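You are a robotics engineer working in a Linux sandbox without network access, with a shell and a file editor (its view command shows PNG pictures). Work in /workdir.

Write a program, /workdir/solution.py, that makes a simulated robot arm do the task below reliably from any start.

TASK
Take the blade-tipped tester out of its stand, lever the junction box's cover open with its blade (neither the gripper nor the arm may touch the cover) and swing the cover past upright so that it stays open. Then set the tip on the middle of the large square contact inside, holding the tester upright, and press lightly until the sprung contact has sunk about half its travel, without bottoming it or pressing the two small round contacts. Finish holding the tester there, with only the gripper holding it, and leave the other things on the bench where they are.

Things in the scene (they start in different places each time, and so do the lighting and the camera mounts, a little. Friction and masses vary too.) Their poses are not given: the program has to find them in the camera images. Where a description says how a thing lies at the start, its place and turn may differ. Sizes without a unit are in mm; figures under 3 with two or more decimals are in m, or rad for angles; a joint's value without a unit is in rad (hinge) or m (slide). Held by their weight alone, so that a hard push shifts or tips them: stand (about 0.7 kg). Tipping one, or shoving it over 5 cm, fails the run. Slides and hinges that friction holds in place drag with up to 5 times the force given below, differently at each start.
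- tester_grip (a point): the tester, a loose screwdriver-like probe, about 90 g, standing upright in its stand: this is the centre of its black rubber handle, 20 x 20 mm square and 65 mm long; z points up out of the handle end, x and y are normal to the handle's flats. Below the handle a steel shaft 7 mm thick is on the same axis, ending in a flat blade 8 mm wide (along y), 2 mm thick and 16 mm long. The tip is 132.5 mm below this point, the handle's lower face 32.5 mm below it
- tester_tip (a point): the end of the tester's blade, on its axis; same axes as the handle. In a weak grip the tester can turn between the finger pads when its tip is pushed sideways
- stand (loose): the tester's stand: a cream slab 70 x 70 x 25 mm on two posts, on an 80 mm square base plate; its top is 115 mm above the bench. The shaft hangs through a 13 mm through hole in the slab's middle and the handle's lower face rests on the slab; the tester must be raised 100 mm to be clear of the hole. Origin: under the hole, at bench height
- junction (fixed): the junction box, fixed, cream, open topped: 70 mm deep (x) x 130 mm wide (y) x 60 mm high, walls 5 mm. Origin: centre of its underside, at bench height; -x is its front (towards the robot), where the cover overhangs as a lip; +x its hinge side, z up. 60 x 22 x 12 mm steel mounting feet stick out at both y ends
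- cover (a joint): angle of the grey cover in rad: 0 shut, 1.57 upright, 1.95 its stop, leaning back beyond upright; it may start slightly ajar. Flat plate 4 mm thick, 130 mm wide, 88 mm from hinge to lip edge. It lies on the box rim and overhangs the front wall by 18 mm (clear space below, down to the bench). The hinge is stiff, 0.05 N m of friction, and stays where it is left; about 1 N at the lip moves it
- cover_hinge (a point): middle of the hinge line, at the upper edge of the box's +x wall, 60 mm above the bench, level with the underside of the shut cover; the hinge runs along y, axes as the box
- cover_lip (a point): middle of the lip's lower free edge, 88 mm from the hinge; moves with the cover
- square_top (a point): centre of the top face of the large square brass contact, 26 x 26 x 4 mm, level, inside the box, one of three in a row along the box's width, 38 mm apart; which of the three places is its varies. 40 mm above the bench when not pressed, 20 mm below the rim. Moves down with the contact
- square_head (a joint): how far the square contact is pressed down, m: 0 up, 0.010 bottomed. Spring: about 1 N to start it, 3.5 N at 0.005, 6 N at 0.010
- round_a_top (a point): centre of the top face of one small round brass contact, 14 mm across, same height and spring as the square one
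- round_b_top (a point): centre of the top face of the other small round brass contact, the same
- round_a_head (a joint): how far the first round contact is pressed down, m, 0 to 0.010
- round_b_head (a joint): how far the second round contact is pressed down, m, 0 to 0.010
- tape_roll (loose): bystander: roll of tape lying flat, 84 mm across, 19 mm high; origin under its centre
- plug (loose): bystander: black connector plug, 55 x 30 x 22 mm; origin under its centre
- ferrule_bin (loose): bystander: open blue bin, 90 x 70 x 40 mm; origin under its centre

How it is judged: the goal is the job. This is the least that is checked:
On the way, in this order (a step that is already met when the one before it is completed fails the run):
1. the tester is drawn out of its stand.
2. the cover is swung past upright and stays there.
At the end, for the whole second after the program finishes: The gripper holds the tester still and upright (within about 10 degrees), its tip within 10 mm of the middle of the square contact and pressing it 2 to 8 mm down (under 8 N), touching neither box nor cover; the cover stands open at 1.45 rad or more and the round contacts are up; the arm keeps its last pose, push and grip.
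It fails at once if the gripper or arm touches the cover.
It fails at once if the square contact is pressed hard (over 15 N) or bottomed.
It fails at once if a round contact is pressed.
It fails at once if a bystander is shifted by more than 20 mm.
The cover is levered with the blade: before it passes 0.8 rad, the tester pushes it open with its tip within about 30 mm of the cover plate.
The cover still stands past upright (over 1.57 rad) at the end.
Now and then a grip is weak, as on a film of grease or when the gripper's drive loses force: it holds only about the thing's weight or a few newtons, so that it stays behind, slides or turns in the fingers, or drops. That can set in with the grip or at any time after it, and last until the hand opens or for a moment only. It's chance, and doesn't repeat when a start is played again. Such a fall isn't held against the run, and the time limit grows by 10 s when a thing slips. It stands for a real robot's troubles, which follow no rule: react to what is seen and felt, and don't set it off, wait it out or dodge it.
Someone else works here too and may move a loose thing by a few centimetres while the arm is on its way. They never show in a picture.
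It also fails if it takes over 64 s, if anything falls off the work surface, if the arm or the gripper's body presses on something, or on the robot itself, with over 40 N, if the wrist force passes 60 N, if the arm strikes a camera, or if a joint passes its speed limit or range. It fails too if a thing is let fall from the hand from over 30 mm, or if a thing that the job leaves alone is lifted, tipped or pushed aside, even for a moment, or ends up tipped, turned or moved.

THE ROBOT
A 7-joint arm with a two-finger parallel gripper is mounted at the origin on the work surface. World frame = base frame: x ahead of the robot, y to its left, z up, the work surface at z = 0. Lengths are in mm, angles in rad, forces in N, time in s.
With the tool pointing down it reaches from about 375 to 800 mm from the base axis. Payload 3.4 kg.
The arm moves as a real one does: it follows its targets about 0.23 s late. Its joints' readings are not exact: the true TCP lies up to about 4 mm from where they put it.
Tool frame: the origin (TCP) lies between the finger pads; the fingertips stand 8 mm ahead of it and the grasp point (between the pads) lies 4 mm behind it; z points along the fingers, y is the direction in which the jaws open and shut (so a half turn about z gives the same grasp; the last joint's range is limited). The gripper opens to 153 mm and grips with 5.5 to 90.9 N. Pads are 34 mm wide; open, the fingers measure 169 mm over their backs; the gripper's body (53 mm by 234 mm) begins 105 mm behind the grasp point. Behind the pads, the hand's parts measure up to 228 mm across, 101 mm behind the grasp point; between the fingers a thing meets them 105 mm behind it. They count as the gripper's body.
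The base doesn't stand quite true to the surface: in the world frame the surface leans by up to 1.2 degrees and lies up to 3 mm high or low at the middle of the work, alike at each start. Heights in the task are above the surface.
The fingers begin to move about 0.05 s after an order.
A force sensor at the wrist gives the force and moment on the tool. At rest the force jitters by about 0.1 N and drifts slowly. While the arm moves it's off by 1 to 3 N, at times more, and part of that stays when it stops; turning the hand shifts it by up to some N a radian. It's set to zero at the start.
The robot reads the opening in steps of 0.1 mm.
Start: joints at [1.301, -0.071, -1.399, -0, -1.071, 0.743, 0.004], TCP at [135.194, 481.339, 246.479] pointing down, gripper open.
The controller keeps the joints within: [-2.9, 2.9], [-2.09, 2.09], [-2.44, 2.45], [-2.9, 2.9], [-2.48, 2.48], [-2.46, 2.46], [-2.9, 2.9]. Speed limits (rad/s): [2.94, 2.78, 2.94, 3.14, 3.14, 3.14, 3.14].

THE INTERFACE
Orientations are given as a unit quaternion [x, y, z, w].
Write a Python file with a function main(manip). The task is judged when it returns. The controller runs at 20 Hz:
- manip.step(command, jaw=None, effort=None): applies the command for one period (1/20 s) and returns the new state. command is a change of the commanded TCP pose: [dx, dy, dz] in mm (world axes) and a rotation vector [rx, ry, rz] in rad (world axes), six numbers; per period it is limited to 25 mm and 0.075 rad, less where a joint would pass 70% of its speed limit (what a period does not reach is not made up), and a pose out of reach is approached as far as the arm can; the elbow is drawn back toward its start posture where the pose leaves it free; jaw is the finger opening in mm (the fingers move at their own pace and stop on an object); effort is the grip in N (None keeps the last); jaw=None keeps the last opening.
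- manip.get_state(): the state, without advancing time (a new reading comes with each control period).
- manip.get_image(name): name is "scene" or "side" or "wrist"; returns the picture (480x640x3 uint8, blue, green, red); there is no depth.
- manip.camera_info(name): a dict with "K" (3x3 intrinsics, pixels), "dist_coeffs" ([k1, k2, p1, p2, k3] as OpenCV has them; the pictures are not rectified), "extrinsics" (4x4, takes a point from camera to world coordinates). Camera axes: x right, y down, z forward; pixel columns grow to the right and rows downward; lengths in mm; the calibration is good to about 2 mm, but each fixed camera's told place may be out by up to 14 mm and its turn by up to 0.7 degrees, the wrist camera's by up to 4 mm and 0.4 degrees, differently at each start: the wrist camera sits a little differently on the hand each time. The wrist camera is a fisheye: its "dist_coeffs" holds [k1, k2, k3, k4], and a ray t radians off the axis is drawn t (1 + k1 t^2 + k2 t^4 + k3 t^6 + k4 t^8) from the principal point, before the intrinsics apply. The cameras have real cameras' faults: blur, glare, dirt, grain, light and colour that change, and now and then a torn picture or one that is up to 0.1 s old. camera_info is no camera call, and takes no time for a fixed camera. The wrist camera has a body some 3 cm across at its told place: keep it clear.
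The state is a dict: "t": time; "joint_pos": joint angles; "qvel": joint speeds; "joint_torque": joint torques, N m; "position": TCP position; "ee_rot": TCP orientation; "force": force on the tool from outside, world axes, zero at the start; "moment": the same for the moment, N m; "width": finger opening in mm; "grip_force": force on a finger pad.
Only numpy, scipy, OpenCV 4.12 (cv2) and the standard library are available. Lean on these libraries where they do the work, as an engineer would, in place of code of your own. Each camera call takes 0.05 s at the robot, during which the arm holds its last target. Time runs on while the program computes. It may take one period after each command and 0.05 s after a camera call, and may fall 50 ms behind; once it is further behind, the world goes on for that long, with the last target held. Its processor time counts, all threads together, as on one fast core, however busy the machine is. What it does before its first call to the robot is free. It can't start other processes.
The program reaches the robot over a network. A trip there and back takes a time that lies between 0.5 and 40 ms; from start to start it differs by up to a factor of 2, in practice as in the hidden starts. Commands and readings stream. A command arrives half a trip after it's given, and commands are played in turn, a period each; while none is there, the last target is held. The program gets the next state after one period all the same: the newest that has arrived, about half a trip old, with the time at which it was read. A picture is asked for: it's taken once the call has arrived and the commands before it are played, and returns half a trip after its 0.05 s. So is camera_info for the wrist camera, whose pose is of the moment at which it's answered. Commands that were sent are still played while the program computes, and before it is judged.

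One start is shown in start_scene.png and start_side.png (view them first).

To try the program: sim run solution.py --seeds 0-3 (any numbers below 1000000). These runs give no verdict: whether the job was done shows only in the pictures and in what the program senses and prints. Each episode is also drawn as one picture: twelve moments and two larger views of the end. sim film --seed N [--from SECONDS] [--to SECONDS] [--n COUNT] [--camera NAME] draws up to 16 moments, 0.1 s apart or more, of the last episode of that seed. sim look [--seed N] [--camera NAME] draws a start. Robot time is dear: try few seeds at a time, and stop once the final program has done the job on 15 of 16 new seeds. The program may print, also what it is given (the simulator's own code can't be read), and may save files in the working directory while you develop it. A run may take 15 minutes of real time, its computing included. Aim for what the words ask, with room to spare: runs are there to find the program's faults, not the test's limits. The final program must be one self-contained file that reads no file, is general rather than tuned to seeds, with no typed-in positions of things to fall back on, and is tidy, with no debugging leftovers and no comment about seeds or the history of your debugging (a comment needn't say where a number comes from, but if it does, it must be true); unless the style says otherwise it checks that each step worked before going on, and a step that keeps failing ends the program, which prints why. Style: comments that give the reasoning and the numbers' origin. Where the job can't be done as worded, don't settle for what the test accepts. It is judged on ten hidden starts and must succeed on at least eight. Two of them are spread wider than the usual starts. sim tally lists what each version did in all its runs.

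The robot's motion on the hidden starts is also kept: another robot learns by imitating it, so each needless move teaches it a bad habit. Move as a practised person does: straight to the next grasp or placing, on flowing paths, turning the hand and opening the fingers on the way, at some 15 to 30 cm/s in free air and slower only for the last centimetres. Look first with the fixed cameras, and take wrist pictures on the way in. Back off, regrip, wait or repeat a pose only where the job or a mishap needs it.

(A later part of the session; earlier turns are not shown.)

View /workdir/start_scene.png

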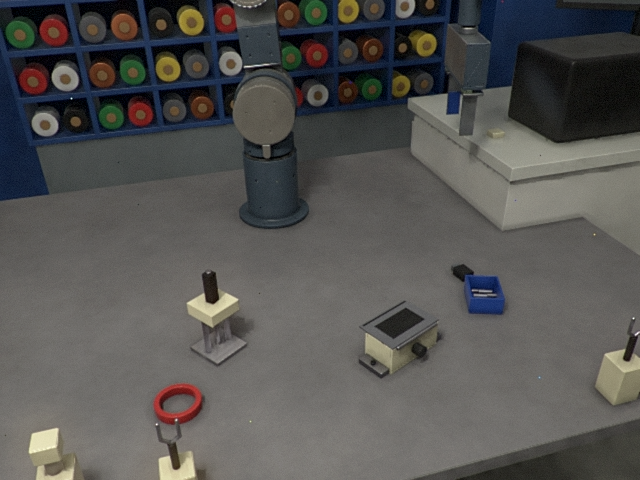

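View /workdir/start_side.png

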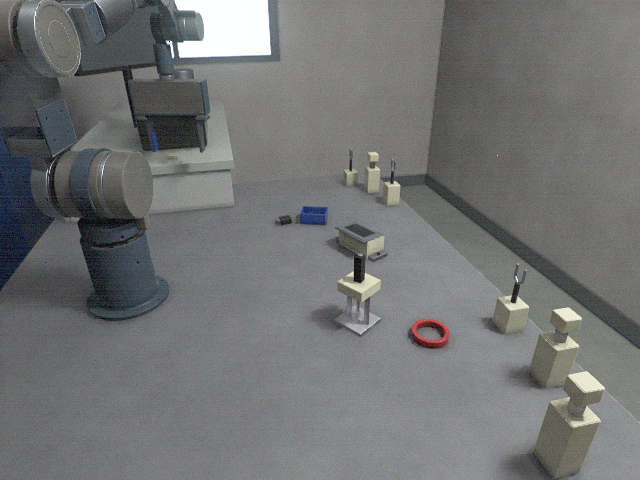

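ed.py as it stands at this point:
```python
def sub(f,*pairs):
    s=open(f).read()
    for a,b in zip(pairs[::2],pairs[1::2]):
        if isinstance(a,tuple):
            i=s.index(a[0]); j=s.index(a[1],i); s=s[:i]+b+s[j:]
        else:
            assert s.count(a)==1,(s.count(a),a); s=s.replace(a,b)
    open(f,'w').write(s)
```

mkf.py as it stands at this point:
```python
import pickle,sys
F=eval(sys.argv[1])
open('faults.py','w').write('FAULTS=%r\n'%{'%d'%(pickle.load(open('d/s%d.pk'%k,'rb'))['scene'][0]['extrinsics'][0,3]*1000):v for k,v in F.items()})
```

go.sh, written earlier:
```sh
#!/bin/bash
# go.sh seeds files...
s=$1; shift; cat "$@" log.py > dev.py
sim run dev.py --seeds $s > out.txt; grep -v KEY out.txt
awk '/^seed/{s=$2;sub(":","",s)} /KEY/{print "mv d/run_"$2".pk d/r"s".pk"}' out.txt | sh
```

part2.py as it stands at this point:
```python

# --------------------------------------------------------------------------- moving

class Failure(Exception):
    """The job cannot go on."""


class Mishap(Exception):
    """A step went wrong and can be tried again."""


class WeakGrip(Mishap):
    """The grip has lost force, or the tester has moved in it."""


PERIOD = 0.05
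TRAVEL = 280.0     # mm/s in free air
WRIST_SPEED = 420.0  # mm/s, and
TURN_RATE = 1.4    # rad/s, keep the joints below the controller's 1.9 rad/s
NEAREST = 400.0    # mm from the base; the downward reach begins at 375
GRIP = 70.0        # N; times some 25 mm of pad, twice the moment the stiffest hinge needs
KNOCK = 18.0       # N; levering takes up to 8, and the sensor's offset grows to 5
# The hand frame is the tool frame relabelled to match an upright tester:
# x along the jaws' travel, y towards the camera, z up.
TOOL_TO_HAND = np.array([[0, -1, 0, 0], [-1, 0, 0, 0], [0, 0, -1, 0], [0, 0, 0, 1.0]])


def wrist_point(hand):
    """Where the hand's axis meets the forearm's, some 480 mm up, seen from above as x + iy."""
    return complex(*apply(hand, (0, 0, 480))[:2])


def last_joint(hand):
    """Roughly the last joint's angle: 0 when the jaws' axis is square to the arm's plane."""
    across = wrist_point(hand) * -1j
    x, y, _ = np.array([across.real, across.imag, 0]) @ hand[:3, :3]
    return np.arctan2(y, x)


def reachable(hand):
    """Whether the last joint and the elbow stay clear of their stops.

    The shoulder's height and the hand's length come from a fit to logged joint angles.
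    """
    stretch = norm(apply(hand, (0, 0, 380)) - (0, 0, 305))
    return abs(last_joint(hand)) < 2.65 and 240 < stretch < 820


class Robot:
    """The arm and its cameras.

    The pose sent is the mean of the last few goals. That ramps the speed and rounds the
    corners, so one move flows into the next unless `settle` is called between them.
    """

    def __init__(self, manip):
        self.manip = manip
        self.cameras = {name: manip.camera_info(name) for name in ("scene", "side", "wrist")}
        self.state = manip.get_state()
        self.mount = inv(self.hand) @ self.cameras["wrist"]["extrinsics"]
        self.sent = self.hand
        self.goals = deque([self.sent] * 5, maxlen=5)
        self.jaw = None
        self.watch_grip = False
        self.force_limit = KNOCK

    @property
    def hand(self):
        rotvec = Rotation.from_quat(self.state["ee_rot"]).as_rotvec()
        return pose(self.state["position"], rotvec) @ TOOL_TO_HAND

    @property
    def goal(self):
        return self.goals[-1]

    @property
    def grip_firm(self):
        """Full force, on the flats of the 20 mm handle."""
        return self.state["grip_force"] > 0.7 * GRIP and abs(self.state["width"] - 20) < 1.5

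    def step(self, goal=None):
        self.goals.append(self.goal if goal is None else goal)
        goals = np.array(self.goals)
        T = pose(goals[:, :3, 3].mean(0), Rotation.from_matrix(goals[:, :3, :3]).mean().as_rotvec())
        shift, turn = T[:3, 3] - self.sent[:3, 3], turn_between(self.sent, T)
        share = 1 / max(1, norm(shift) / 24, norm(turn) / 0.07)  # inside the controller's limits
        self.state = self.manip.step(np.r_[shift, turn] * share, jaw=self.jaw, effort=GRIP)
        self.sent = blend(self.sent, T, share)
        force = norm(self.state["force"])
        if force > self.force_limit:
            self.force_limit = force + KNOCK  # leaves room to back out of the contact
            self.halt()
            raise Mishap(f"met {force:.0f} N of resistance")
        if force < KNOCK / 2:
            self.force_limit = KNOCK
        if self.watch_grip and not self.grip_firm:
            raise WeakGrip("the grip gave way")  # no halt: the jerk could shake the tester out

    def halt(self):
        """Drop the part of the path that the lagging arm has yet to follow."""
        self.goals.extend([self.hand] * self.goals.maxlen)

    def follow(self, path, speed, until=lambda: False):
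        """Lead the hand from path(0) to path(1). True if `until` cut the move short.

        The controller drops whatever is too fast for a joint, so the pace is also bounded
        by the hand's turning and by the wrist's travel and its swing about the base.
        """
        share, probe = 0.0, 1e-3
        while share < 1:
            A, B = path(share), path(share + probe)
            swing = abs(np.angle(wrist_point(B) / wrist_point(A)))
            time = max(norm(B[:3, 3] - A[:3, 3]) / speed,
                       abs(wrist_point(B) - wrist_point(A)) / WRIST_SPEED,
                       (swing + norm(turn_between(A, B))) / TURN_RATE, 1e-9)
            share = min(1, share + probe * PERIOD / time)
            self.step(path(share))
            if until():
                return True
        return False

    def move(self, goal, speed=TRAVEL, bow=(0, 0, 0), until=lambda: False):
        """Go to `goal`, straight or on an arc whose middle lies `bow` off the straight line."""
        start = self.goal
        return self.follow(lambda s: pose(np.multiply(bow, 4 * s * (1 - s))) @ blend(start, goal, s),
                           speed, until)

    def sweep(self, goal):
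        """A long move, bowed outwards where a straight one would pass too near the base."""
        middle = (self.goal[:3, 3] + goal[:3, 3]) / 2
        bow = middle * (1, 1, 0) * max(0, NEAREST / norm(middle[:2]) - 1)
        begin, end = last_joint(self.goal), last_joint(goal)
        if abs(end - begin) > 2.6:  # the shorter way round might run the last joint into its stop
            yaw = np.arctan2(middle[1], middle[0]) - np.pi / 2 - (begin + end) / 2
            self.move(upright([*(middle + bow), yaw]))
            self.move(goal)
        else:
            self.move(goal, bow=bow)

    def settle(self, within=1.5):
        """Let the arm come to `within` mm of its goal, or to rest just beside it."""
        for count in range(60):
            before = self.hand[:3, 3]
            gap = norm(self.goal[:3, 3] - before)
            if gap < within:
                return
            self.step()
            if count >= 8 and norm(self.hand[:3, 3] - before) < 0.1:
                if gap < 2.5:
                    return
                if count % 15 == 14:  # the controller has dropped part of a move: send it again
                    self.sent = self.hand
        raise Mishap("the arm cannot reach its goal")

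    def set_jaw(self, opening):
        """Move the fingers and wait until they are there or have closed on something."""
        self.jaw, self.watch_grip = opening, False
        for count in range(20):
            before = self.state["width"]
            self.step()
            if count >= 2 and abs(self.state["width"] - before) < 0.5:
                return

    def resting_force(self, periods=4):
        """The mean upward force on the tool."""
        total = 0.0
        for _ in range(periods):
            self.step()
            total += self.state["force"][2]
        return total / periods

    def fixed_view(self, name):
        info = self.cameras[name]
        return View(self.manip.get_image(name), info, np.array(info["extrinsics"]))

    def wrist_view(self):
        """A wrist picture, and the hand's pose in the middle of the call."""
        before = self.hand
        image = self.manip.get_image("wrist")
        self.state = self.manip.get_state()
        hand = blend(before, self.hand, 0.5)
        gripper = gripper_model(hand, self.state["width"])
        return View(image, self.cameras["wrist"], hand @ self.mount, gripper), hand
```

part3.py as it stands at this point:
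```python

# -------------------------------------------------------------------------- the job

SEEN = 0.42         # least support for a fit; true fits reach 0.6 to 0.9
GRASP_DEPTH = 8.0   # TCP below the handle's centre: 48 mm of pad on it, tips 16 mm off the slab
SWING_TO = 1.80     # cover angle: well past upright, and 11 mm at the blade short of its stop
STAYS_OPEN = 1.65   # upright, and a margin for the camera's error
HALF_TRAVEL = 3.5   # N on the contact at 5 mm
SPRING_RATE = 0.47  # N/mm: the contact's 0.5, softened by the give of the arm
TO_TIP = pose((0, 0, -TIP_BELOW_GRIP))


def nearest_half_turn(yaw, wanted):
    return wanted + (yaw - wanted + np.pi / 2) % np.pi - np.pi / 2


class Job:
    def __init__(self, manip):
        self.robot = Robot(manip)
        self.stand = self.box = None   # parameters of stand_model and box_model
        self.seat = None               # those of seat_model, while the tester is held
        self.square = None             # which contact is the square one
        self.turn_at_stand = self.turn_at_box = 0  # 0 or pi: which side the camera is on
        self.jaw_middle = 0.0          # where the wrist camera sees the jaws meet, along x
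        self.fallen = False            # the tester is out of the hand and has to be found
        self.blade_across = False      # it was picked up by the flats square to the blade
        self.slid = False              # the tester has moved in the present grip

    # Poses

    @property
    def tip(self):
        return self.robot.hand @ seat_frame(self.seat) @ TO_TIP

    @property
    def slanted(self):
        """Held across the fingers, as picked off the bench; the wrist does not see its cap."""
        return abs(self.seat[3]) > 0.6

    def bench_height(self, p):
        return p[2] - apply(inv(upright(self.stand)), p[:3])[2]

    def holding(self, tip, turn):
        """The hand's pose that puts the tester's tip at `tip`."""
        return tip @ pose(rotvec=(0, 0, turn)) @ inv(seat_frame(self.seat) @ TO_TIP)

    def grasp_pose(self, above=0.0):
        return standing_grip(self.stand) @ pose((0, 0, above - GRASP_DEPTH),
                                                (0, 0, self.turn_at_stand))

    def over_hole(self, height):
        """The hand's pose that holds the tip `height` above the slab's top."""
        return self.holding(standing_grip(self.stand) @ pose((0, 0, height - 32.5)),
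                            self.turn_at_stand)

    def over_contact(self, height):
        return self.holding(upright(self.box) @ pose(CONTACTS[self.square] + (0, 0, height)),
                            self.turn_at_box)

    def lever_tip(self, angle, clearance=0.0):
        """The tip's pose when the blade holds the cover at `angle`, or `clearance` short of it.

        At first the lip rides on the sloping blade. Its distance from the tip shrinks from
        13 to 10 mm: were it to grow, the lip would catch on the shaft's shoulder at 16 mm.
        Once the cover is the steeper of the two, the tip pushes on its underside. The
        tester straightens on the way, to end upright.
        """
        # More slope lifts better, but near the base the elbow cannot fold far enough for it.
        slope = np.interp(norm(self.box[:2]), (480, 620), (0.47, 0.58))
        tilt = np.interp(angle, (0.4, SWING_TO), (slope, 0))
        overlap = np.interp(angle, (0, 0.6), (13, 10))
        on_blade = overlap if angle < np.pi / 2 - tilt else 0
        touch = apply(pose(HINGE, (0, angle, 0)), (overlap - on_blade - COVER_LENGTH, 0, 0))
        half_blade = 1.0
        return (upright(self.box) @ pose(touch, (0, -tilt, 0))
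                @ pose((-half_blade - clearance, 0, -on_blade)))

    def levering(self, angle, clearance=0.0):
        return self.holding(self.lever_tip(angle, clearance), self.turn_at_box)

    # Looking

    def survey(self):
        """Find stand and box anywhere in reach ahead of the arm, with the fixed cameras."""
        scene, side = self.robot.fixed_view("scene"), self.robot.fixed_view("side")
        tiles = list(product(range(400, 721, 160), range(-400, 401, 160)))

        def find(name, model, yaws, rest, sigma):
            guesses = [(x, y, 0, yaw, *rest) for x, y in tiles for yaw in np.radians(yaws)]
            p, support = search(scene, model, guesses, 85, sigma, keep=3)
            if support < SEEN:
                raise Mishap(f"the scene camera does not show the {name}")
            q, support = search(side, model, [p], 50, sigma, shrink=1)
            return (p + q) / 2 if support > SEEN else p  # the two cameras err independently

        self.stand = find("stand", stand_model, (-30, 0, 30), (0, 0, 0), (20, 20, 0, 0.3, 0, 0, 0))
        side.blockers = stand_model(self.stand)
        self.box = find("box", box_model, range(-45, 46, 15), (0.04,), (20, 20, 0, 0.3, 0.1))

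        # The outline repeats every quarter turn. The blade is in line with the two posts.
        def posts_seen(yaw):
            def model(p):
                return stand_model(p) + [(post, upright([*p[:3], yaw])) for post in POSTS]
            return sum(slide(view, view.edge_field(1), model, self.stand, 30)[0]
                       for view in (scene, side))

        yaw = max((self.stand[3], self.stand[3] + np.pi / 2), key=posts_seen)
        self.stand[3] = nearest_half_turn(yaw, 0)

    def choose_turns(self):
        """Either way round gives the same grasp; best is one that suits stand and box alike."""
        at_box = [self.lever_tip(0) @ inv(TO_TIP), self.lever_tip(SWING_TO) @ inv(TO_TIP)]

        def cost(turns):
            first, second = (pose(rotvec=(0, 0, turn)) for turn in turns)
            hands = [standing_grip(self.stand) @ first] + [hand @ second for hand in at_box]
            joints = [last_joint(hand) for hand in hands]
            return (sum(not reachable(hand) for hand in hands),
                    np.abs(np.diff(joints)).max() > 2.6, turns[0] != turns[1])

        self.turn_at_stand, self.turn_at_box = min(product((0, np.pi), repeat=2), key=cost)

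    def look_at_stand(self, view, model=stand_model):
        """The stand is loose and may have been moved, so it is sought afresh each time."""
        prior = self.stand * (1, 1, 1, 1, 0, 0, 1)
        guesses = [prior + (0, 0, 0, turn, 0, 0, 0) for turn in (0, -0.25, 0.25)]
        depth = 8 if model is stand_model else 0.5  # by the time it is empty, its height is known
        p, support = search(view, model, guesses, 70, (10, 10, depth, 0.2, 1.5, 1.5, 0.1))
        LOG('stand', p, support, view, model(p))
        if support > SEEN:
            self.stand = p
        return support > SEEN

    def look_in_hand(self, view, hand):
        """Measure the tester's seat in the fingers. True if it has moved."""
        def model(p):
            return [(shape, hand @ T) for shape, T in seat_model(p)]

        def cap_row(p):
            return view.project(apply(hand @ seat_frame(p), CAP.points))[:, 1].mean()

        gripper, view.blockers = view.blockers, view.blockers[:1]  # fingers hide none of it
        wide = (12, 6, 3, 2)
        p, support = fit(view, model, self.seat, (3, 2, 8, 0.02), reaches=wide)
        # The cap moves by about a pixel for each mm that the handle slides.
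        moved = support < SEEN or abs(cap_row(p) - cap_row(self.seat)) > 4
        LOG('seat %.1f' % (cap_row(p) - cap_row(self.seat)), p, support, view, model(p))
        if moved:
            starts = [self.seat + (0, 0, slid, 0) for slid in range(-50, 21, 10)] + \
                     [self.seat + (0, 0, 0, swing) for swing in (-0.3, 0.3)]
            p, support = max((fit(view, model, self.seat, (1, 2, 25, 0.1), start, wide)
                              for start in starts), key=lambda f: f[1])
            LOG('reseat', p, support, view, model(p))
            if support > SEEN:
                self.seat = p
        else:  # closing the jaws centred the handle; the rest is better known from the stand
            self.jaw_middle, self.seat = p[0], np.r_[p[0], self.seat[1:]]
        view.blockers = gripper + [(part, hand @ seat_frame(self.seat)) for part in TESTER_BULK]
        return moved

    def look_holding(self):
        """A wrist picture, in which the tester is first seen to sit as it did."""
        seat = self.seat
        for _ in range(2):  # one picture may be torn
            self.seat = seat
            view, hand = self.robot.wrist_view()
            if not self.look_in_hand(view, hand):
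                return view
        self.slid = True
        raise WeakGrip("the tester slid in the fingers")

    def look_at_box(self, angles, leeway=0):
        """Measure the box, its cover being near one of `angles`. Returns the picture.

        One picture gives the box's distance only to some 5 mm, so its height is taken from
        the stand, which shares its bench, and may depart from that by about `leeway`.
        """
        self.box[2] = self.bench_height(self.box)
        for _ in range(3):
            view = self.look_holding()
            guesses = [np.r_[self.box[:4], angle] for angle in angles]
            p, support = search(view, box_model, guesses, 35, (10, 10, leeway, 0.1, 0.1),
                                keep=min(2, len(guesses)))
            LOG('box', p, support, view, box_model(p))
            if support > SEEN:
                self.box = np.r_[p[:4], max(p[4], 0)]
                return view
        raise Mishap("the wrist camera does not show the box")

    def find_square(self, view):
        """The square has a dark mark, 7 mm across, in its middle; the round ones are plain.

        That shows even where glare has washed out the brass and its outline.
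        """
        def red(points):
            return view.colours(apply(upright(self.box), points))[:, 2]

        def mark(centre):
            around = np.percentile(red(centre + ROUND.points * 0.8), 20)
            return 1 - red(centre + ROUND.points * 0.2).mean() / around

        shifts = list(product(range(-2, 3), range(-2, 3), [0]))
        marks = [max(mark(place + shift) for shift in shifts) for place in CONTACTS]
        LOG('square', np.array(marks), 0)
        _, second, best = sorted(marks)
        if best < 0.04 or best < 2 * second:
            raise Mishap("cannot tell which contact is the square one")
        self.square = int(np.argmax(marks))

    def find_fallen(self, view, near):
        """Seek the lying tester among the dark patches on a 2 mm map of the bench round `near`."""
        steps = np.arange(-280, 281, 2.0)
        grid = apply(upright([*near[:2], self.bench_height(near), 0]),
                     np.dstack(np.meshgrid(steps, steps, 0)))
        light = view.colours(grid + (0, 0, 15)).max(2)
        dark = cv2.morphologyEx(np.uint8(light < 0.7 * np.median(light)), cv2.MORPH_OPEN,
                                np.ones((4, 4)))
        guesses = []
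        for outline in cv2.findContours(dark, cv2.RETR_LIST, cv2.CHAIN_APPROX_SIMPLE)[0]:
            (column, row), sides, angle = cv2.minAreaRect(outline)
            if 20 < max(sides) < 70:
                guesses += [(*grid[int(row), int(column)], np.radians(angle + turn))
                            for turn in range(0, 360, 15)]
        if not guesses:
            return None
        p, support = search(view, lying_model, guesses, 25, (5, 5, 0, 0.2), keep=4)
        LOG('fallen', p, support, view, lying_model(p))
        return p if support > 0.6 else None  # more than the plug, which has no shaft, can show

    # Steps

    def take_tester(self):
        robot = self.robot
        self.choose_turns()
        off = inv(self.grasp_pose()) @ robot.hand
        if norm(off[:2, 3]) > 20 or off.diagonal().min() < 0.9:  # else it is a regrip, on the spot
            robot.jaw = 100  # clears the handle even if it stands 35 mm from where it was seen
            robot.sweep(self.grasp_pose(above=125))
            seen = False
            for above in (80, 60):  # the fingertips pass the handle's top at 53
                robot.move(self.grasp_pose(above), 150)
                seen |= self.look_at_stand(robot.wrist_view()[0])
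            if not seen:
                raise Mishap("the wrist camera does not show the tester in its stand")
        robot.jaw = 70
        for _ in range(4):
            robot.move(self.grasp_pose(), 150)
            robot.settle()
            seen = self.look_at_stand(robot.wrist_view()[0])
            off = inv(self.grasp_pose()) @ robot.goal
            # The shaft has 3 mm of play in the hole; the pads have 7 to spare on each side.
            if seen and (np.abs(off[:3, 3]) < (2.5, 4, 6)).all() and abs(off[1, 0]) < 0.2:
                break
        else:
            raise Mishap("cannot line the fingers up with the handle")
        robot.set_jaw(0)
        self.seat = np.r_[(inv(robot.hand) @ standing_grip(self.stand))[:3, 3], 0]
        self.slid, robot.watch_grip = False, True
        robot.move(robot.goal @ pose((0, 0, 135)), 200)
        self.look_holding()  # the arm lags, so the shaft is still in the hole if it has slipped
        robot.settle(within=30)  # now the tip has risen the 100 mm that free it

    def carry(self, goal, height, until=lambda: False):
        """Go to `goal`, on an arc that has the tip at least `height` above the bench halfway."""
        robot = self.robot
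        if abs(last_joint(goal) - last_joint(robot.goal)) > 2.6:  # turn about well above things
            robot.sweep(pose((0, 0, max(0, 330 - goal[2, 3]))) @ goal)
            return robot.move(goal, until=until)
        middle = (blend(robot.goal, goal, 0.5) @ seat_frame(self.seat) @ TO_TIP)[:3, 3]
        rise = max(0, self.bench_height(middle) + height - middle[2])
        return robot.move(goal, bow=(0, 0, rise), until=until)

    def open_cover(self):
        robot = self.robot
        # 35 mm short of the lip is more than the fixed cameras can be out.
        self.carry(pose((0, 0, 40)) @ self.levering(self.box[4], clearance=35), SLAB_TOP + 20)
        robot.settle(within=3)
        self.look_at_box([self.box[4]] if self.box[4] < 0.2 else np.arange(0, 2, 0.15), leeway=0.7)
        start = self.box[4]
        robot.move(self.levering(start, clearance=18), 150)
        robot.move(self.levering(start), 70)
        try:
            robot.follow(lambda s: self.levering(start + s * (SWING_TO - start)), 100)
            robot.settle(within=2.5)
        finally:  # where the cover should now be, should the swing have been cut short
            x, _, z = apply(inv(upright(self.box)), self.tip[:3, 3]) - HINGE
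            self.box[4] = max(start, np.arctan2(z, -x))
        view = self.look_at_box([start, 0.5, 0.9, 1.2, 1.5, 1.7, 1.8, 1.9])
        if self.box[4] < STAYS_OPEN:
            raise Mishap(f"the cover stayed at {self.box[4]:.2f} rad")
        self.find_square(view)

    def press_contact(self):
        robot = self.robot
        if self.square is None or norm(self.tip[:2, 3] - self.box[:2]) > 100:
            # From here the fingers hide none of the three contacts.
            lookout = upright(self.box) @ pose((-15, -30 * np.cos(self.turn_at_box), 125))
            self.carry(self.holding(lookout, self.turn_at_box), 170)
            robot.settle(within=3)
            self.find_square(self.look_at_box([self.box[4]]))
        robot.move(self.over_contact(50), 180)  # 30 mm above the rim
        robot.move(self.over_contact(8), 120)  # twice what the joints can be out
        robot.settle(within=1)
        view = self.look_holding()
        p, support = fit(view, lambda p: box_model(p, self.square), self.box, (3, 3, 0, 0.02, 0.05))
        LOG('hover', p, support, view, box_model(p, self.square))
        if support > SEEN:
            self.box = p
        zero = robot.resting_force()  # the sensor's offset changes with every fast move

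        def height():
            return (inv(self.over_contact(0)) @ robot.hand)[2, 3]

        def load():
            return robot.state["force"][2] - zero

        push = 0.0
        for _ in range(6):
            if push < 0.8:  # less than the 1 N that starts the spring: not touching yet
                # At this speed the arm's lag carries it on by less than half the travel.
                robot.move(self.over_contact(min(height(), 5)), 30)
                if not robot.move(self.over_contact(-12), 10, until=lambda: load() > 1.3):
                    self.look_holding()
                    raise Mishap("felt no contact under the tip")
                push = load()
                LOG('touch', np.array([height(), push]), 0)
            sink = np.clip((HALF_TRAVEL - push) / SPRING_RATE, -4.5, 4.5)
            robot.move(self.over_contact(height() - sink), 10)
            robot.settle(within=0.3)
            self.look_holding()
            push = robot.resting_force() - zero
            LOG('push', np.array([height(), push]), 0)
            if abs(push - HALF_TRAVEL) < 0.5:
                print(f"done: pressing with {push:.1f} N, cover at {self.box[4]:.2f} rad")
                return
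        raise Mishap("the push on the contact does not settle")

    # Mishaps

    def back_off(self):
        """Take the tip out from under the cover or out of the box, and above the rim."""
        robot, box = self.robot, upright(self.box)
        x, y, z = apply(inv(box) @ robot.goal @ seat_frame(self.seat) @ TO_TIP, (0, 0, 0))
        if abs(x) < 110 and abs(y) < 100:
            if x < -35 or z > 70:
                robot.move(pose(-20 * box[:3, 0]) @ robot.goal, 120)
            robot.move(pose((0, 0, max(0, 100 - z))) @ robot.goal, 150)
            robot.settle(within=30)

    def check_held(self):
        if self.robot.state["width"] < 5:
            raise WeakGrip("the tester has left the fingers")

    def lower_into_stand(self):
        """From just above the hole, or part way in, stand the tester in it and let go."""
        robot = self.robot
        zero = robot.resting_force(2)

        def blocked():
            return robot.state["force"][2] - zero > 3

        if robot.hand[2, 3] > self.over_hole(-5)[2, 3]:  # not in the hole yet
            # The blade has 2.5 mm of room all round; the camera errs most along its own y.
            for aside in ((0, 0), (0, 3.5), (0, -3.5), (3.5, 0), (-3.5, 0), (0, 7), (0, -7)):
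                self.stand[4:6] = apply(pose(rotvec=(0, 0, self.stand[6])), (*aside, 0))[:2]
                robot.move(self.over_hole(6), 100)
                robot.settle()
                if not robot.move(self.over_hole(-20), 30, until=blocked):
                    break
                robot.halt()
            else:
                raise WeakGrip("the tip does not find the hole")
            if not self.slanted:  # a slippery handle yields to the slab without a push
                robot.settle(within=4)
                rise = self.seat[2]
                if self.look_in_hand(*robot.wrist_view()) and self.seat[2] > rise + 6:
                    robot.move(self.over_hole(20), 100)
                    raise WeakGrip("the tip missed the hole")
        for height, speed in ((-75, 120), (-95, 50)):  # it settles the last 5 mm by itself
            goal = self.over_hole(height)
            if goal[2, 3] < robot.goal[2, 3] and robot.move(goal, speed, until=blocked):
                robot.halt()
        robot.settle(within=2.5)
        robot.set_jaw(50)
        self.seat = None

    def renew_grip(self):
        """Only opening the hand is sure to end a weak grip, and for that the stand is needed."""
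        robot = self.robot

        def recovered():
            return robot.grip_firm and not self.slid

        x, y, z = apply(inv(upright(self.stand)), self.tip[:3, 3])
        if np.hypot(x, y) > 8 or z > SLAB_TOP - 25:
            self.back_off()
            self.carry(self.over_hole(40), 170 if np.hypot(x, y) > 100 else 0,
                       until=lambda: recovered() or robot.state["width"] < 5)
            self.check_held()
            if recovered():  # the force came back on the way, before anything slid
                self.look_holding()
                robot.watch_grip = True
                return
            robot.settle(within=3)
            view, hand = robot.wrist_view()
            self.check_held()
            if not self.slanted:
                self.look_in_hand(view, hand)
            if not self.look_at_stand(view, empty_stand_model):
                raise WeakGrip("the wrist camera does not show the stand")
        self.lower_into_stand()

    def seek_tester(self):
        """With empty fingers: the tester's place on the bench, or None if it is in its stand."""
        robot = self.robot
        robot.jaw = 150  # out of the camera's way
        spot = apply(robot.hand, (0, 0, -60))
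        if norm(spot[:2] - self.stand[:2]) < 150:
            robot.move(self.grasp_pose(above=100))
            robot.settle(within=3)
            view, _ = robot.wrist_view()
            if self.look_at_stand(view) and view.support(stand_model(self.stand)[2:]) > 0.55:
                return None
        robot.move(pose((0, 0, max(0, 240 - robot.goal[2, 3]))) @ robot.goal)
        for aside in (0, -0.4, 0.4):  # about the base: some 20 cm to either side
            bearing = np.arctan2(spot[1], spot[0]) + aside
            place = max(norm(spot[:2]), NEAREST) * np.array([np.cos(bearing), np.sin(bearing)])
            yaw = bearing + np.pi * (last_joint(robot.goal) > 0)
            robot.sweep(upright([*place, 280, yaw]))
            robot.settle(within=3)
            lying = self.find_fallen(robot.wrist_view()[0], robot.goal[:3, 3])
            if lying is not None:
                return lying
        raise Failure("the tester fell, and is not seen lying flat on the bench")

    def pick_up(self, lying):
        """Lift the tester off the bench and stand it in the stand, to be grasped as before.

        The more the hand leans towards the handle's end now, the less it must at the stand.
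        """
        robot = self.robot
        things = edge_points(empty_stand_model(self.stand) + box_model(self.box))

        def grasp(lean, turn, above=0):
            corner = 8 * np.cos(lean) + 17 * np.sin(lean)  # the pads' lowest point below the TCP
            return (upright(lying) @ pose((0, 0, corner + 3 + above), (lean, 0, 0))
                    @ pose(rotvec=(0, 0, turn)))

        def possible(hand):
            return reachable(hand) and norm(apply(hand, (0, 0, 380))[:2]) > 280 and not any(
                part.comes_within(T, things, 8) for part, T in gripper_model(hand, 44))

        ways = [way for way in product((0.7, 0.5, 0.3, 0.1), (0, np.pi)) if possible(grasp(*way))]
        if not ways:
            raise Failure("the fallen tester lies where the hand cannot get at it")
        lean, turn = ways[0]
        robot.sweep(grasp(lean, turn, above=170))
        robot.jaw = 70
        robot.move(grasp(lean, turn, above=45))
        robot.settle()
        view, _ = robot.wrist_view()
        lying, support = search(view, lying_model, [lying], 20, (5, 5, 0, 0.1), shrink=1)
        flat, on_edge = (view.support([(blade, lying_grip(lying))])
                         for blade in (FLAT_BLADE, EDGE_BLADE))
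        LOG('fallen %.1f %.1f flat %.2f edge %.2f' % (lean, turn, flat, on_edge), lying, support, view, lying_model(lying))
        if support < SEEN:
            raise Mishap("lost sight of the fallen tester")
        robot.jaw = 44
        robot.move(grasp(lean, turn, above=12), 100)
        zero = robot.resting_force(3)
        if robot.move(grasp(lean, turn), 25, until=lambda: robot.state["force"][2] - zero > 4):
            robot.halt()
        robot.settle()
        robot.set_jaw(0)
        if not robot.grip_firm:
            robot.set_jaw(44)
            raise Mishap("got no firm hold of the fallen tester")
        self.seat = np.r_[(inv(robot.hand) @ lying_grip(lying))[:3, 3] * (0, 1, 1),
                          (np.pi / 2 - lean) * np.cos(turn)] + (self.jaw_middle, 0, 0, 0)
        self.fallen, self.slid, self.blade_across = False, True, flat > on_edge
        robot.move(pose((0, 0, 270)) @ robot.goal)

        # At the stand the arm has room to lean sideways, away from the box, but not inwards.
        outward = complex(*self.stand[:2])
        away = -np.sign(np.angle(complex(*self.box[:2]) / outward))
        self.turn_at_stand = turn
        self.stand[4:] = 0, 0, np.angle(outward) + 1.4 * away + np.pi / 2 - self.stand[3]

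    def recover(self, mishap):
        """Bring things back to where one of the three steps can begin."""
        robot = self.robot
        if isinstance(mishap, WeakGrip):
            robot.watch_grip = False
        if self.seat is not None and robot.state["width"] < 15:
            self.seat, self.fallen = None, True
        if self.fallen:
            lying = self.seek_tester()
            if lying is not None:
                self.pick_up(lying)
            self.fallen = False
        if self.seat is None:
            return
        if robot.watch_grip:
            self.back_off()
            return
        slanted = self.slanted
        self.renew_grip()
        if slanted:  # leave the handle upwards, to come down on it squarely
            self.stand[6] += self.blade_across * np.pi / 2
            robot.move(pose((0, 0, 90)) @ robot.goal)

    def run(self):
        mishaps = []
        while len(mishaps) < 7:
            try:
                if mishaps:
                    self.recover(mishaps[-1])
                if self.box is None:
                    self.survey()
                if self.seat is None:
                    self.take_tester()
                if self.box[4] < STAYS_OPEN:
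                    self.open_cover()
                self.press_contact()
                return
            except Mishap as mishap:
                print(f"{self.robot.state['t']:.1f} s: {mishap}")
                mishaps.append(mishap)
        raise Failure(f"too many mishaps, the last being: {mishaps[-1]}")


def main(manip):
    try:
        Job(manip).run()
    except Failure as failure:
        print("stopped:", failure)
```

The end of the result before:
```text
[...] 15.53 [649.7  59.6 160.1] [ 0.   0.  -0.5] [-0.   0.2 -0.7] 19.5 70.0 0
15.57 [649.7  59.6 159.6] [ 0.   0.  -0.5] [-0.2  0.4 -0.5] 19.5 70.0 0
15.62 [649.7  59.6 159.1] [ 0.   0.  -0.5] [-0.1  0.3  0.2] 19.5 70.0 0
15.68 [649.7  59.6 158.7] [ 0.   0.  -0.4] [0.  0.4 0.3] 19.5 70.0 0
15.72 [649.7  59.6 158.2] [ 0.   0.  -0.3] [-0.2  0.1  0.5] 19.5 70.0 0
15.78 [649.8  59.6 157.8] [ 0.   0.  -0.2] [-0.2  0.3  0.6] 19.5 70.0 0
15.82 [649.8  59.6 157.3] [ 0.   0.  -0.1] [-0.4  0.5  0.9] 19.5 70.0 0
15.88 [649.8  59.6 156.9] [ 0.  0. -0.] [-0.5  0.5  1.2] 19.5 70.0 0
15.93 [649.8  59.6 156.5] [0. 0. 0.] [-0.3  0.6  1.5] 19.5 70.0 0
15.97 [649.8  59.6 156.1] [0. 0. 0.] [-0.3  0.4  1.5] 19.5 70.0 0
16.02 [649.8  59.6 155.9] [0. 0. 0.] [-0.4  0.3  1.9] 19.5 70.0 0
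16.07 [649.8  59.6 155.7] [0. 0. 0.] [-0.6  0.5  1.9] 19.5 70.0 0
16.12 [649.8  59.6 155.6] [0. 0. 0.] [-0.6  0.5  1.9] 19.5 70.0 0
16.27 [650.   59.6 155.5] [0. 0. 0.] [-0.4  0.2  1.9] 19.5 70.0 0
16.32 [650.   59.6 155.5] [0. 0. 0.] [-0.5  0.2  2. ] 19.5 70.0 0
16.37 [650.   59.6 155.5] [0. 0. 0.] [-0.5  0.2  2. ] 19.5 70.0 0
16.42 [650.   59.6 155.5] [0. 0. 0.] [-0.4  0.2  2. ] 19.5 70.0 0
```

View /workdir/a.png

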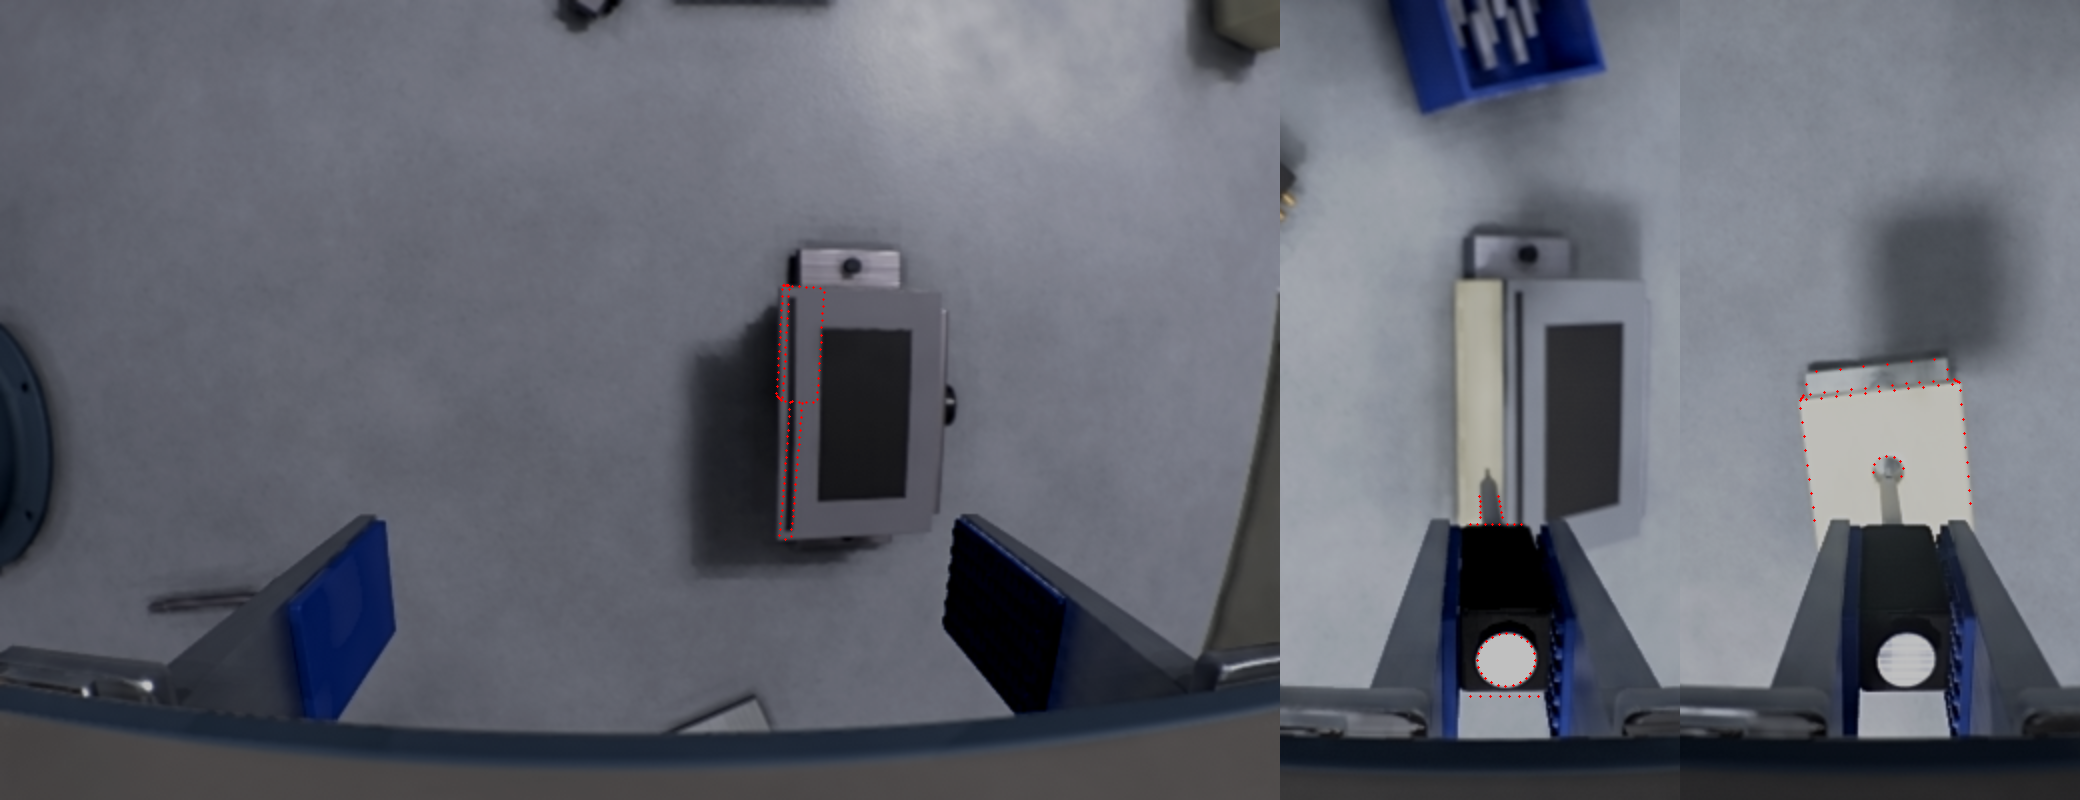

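```bash
cd /workdir; sim film --seed 2 --from 6.3 --to 8.6 --n 12 --camera wrist | tee o; cp $(grep -o '/workdir/pics/[^ ]*png' o) b.png
```

View /workdir/b.png

```text
picture: /workdir/pics/part_0_2.png
```

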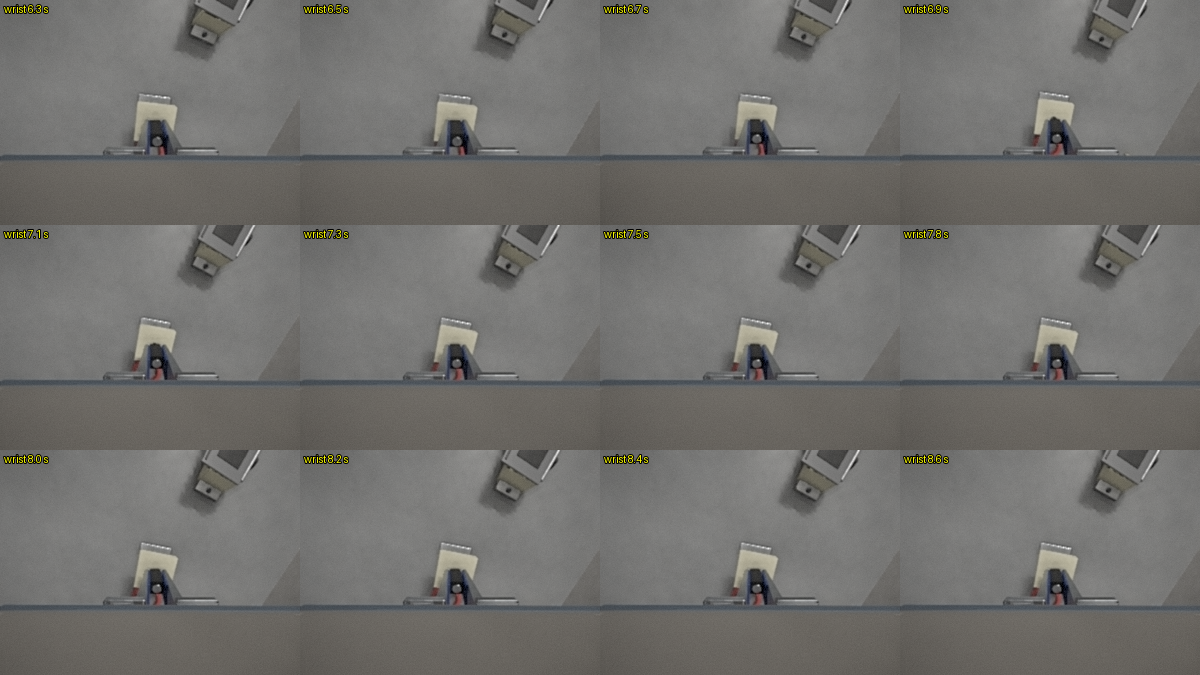

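```bash
cd /workdir; python3 - <<'E'
from ed import sub
sub('part2.py',"            self.halt()\n            raise Mishap","            self.halt(back=4 * np.array(self.state[\"force\"]) / force)\n            raise Mishap",
("    def halt","    def follow"),'''    def halt(self, back=(0, 0, 0)):
        """Drop the part of the path that the lagging arm has yet to follow, and ease `back`."""
        self.goals.extend([pose(back) @ self.hand] * self.goals.maxlen)

''',
"    def sweep",'''    def feel_down(self, goal):
        """Creep down to `goal`. False if something solid comes first; the hand then stops short."""
        zero = min(self.resting_force(3), 3)  # more than that is no offset, but a push already
        if self.move(goal, 18, until=lambda: self.state["force"][2] - zero > 2.5):
            self.halt(back=(0, 0, 2))
            return False
        return True

    def sweep''',
"    def step(self",'''    @property
    def empty(self):
        return self.state["width"] < 15

    def step(self''')
sub('part3.py',
("            starts = [self.seat +","            LOG('reseat'"),'''            # From behind, sliding looks much like swinging. The loads favour sliding, so a
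            # swing is believed only if it fits clearly better.
            slid = [fit(view, model, self.seat, (1, 0.2, 25, 0.003), self.seat + (0, 0, by, 0), wide)
                    for by in range(-40, 21, 10)]
            swung = [fit(view, model, self.seat, (1, 2, 10, 0.2), self.seat + (0, 0, 0, by), wide)
                     for by in (-0.3, -0.1, 0.1, 0.3)]
            p, support = max(slid + [(q, s - 0.15) for q, s in swung], key=lambda f: f[1])
''',
("    def find_fallen","    # Steps"),'''    def find_fallen(self, view, near, span, earlier=None):
        """Seek the lying tester within `span` of `near`. Returns its parameters and support.

        The picture is mapped onto the bench at 3 mm a cell. Only patches that are dark, and
        were not so in the same camera's `earlier` view, can be its handle.
        """
        steps = np.arange(-span, span, 3.0)
        grid = apply(upright([*near[:2], self.bench_height(near), 0]),
                     np.dstack(np.meshgrid(steps, steps, 0)))

        def light(picture):
            cells = picture.colours(grid + (0, 0, 12)).max(2)
            return cells / np.median(cells)

        dark = light(view) < 0.72 * (np.minimum(light(earlier), 1.2) if earlier else 1)
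        dark = cv2.morphologyEx(np.uint8(dark), cv2.MORPH_OPEN, np.ones((3, 3)))
        view.blockers += empty_stand_model(self.stand) + box_model(self.box)
        guesses = []
        for outline in cv2.findContours(dark, cv2.RETR_LIST, cv2.CHAIN_APPROX_SIMPLE)[0]:
            _, sides, _ = cv2.minAreaRect(outline)
            if 40 < 3 * max(sides) < 160:
                centre = grid[outline[:, 0, 1], outline[:, 0, 0]].mean(0)
                guesses += [(*centre, yaw) for yaw in np.radians(range(0, 360, 12))]
        if not guesses:
            return None, 0
        p, support = search(view, lying_model, guesses, 20, (5, 5, 0, 0.2), keep=4, shrink=1)
        LOG('fallen', p, support, view, lying_model(p))
        return p, support

''',
"        tiles = list","        self.first_views = {\"scene\": scene, \"side\": side}\n        tiles = list",
"        self.square = None ","        self.first_views = {}          # the fixed cameras' pictures of the untouched bench\n        self.square = None ",
("    def check_held","    def pick_up"),'''    def check_held(self):
        if self.robot.empty:
            raise WeakGrip("the tester has left the fingers")

    def reseat(self):
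        """Find how the tester sits now in a grip that is not to be trusted. Returns the picture."""
        view, hand = self.robot.wrist_view()
        self.check_held()
        if not self.slanted:
            self.look_in_hand(view, hand)
        return view

    def enter_hole(self):
        """Put the tip in the stand's hole. It has 2.5 mm of room; a miss is felt, and aimed off."""
        robot = self.robot
        for aside in ((0, 0), (0, 3.5), (0, -3.5), (3.5, 0), (-3.5, 0), (0, 7), (0, -7)):
            self.stand[4:6] = apply(pose(rotvec=(0, 0, self.stand[6])), (*aside, 0))[:2]
            robot.move(self.over_hole(7), 100)
            robot.settle()
            entered, before = robot.feel_down(self.over_hole(-15)), self.seat[2]
            self.reseat()
            if entered and self.seat[2] < before + 4:  # a slippery handle yields without a push
                return
            robot.move(self.over_hole(7), 100)
        raise WeakGrip("the tip does not find the hole")

    def set_down(self):
        """With the shaft in the hole, lower the handle to 8 mm above the slab and let go."""
        robot = self.robot

        def landed():  # sooner than thought, if it has slid on
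            return robot.state["force"][2] > 6 or robot.empty

        for gap, speed in ((30, 120), (8, 50)):
            self.reseat()
            goal = self.over_hole(gap - 100)
            if goal[2, 3] < robot.goal[2, 3]:
                if robot.move(goal, speed, until=landed) or robot.settle(within=4, until=landed):
                    robot.halt(back=(0, 0, 3))
                    break
        robot.set_jaw(50)
        self.seat = None

    def renew_grip(self):
        """Only opening the hand is sure to end a weak grip, and for that the stand is needed."""
        robot = self.robot

        def recovered():
            return robot.grip_firm and not self.slid

        x, y, z = apply(inv(upright(self.stand)), self.tip[:3, 3])
        if np.hypot(x, y) < 8 and z < SLAB_TOP - 40:  # too deep to leave the hole before it stops
            robot.halt()
            robot.settle(within=2, at_least=6)
        else:
            self.back_off()
            self.carry(self.over_hole(50), 170 if np.hypot(x, y) > 100 else 0,
                       until=lambda: recovered() or robot.empty)
            self.check_held()
            if recovered():  # the force came back on the way, before anything was seen to slide
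                self.look_holding()
                robot.settle(within=30)
                robot.watch_grip = True
                return
            robot.settle(within=3)
            if not self.look_at_stand(self.reseat(), empty_stand_model):
                raise WeakGrip("the wrist camera does not show the stand")
            self.enter_hole()
        self.set_down()

    def seek_tester(self):
        """With empty fingers: the tester's place on the bench, or None if it is in its stand."""
        robot = self.robot
        robot.jaw = 150  # out of the camera's way
        if norm(robot.hand[:2, 3] - self.stand[:2]) < 60:
            robot.move(self.grasp_pose(above=100))
            robot.settle(within=3)
            view, _ = robot.wrist_view()
            if self.look_at_stand(view) and view.support(stand_model(self.stand)[2:]) > 0.55:
                return None
        robot.move(pose((0, 0, max(0, 280 - robot.goal[2, 3]))) @ robot.goal)
        robot.settle(within=3, at_least=12)  # it bounces for a moment
        # It can bounce a long way, so the fixed cameras say where the wrist is to look.
        found = [self.find_fallen(robot.fixed_view(name), robot.hand[:3, 3], 380, earlier)
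                 for name, earlier in self.first_views.items()]
        places = [p[:3] for p, support in sorted(found, key=lambda f: -f[1]) if support > SEEN]
        for place in places + [robot.hand[:3, 3]]:
            over = place[:2] * max(1, NEAREST / norm(place[:2]))
            yaw = np.arctan2(place[1], place[0]) + np.pi * (last_joint(robot.goal) > 0)
            robot.sweep(upright([*over, 240, yaw]) @ pose((0, -50, 0)))
            robot.settle(within=3)
            lying, support = self.find_fallen(robot.wrist_view()[0], place, 120)
            if support > 0.55:
                return lying
        raise Failure("the tester fell, and is not seen lying flat on the bench")

''',
("        robot.move(grasp(lean, turn, above=12), 100)","        robot.settle()\n        robot.set_jaw(0)\n        if not robot.grip_firm"),'''        robot.move(grasp(lean, turn, above=20), 100)  # the pads are still above the handle
        robot.settle()
        robot.feel_down(grasp(lean, turn))
''',
'''robot.state["width"] < 15:''',"robot.empty:")
sub('part2.py',("    def settle","            self.step()\n            if count >= 8"),'''    def settle(self, within=1.5, at_least=0, until=lambda: False):
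        """Let the arm come to `within` mm of its goal, or to rest just beside it.

        That takes `at_least` so many periods. True if `until` cut it short.
        """
        for count in range(60):
            before = self.hand[:3, 3]
            gap = norm(self.goal[:3, 3] - before)
            if until():
                return True
            if gap < within and count >= at_least:
                return False
''',"                if gap < 2.5:\n                    return\n","                if gap < 2.5:\n                    return False\n","if count >= 8 and","if count >= max(8, at_least) and")
E
sed -i 's/^sim run/for k in $(echo $s | tr , " "); do case $k in *-*) for j in $(seq ${k%-*} ${k#*-}); do rm -f d\/r$j.pk; done;; *) rm -f d\/r$k.pk;; esac; done\nsim run/' go.sh
python3 mkf.py "{2:('slide',6.7,20.6,3),3:('drop',7.7,30,8),11:('weak',10.0)}"; ./go.sh 2,3,11 part1.py part2.py part3.py faults.py | grep -v -e printed -e ' seat -\?[01]\.'
```

```text
seed 2: ran (21.4 s, 0.52 s of it while the program computed)
  peaks (forces smoothed over 0.04 s; joint_speed as a share of its limit): {'wrist_N': 6.69, 'joint_speed': 0.4}
      4.14 stand [ 592.15 -254.1   -11.72    0.18    0.2     0.07    0.1 ] 0.85
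      4.49 stand [ 592.21 -254.99  -12.07    0.18    0.22   -0.06    0.12] 0.86
      5.78 stand [ 593.33 -254.59  -10.7     0.19   -0.2    -0.38    0.19] 0.76
      INJECT ('slide', 6.7, 20.6, 3)
    6.8 s: the grip gave way
      7.58 seat -2.3 [ 1.69  1.19 10.47 -0.01] 0.34
      7.68 reseat [  1.18  -0.04 -24.13   0.  ] 0.70
      9.53 stand [ 591.43 -253.27  -10.84    0.19    0.75   -0.43    0.21] 0.74
      12.71 box [656.47  22.56  -4.39  -0.07   0.04] 0.75
      16.07 box [652.61  24.77  -5.42  -0.08   1.8 ] 0.84
      16.07 square [-0.04 -0.03  0.37] 0.00
      17.92 hover [652.6   24.09  -5.42  -0.08   1.81] 0.79
      19.27 touch [-1.04  1.55] 0.00
      20.06 push [-4.84  3.17] 0.00
    done: pressing with 3.2 N, cover at 1.81 rad
seed 3: ran (21.57 s, 0.8 s of it while the program computed)
  peaks (forces smoothed over 0.04 s; joint_speed as a share of its limit): {'wrist_N': 4.92, 'joint_speed': 0.41}
      3.88 stand [ 576.16 -161.27  -11.06    0.56    0.18   -0.      0.09] 0.88
      4.21 stand [ 575.94 -160.51  -10.2     0.56    0.26   -0.14    0.1 ] 0.88
      5.48 stand [ 576.15 -160.16   -6.1     0.56   -0.02   -0.36    0.13] 0.86
      INJECT ('drop', 7.7, 30, 8)
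    7.8 s: the grip gave way
    8.3 s: the tester has left the fingers
      9.35 fallen [320.75 -70.14  -6.22   1.8 ] 0.84
      9.53 fallen [315.63 -76.59  -6.58   1.8 ] 0.92
      11.04 fallen [304.26 -63.36  -6.37   1.88] 0.66
      13.62 fallen 0.7 3.1 flat 0.37 edge 0.00 [306.39 -68.9   -6.37   1.87] 0.43
      19.75 stand [ 574.57 -159.77   -6.1     0.55    0.      0.     -0.66] 0.29
    19.8 s: the wrist camera does not show the stand
      19.88 stand [ 576.32 -161.08   -6.1     0.55    0.      0.     -0.66] 0.36
    19.9 s: the wrist camera does not show the stand
      20.02 stand [ 577.13 -162.9    -6.09    0.55    0.      0.     -0.66] 0.35
    20.0 s: the wrist camera does not show the stand
      20.14 stand [ 577.12 -162.58   -6.09    0.56    0.      0.     -0.66] 0.36
    20.1 s: the wrist camera does not show the stand
      20.27 stand [ 577.09 -162.11   -6.09    0.56    0.      0.     -0.66] 0.35
    20.3 s: the wrist camera does not show the stand
    stopped: too many mishaps, the last being: the wrist camera does not show the stand
seed 11: ran (28.88 s, 0.63 s of it while the program computed)
  peaks (forces smoothed over 0.04 s; joint_speed as a share of its limit): {'wrist_N': 6.77, 'joint_speed': 0.43}
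      3.97 stand [ 513.86 -197.67  -13.98    0.35    0.25    0.09   -0.09] 0.94
      4.30 stand [ 513.61 -197.5   -13.2     0.35    0.17   -0.02   -0.09] 0.94
      5.58 stand [ 513.39 -197.28   -9.58    0.36   -0.26    0.23   -0.09] 0.88
      8.60 box [519.66  49.03  -5.26   0.02   0.09] 0.85
      INJECT ('weak', 10.0)
    10.1 s: the grip gave way
      12.03 seat -2.5 [ 1.17  0.62  9.88 -0.01] 0.74
      12.03 stand [ 513.6  -197.02   -9.63    0.36    0.      0.     -0.09] 0.94
      14.52 seat -2.6 [ 1.2   0.38  9.44 -0.01] 0.76
      14.60 seat -2.6 [ 1.2   0.36  9.38 -0.01] 0.76
      15.58 seat -2.6 [ 1.19  0.39  9.41 -0.01] 0.79
      17.27 stand [ 513.69 -197.27   -9.7     0.36    0.54    0.43   -0.07] 0.88
      20.26 box [519.69  49.32  -4.94   0.02   0.59] 0.88
      22.90 box [517.07  49.94  -5.22   0.02   1.83] 0.90
      22.90 square [ 0.32 -0.08 -0.09] 0.00
      24.63 hover [516.91  50.53  -5.22   0.02   1.82] 0.88
      25.88 touch [-0.19  1.39] 0.00
      26.72 push [-4.41  2.97] 0.00
      27.55 push [-5.3   3.44] 0.00
    done: pressing with 3.4 N, cover at 1.82 rad
seed 2 drawn, picture: /workdir/pics/film_46_2.png
seed 3 drawn, picture: /workdir/pics/film_46_3.png
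seed 11 drawn, picture: /workdir/pics/film_46_11.png
3 run
```

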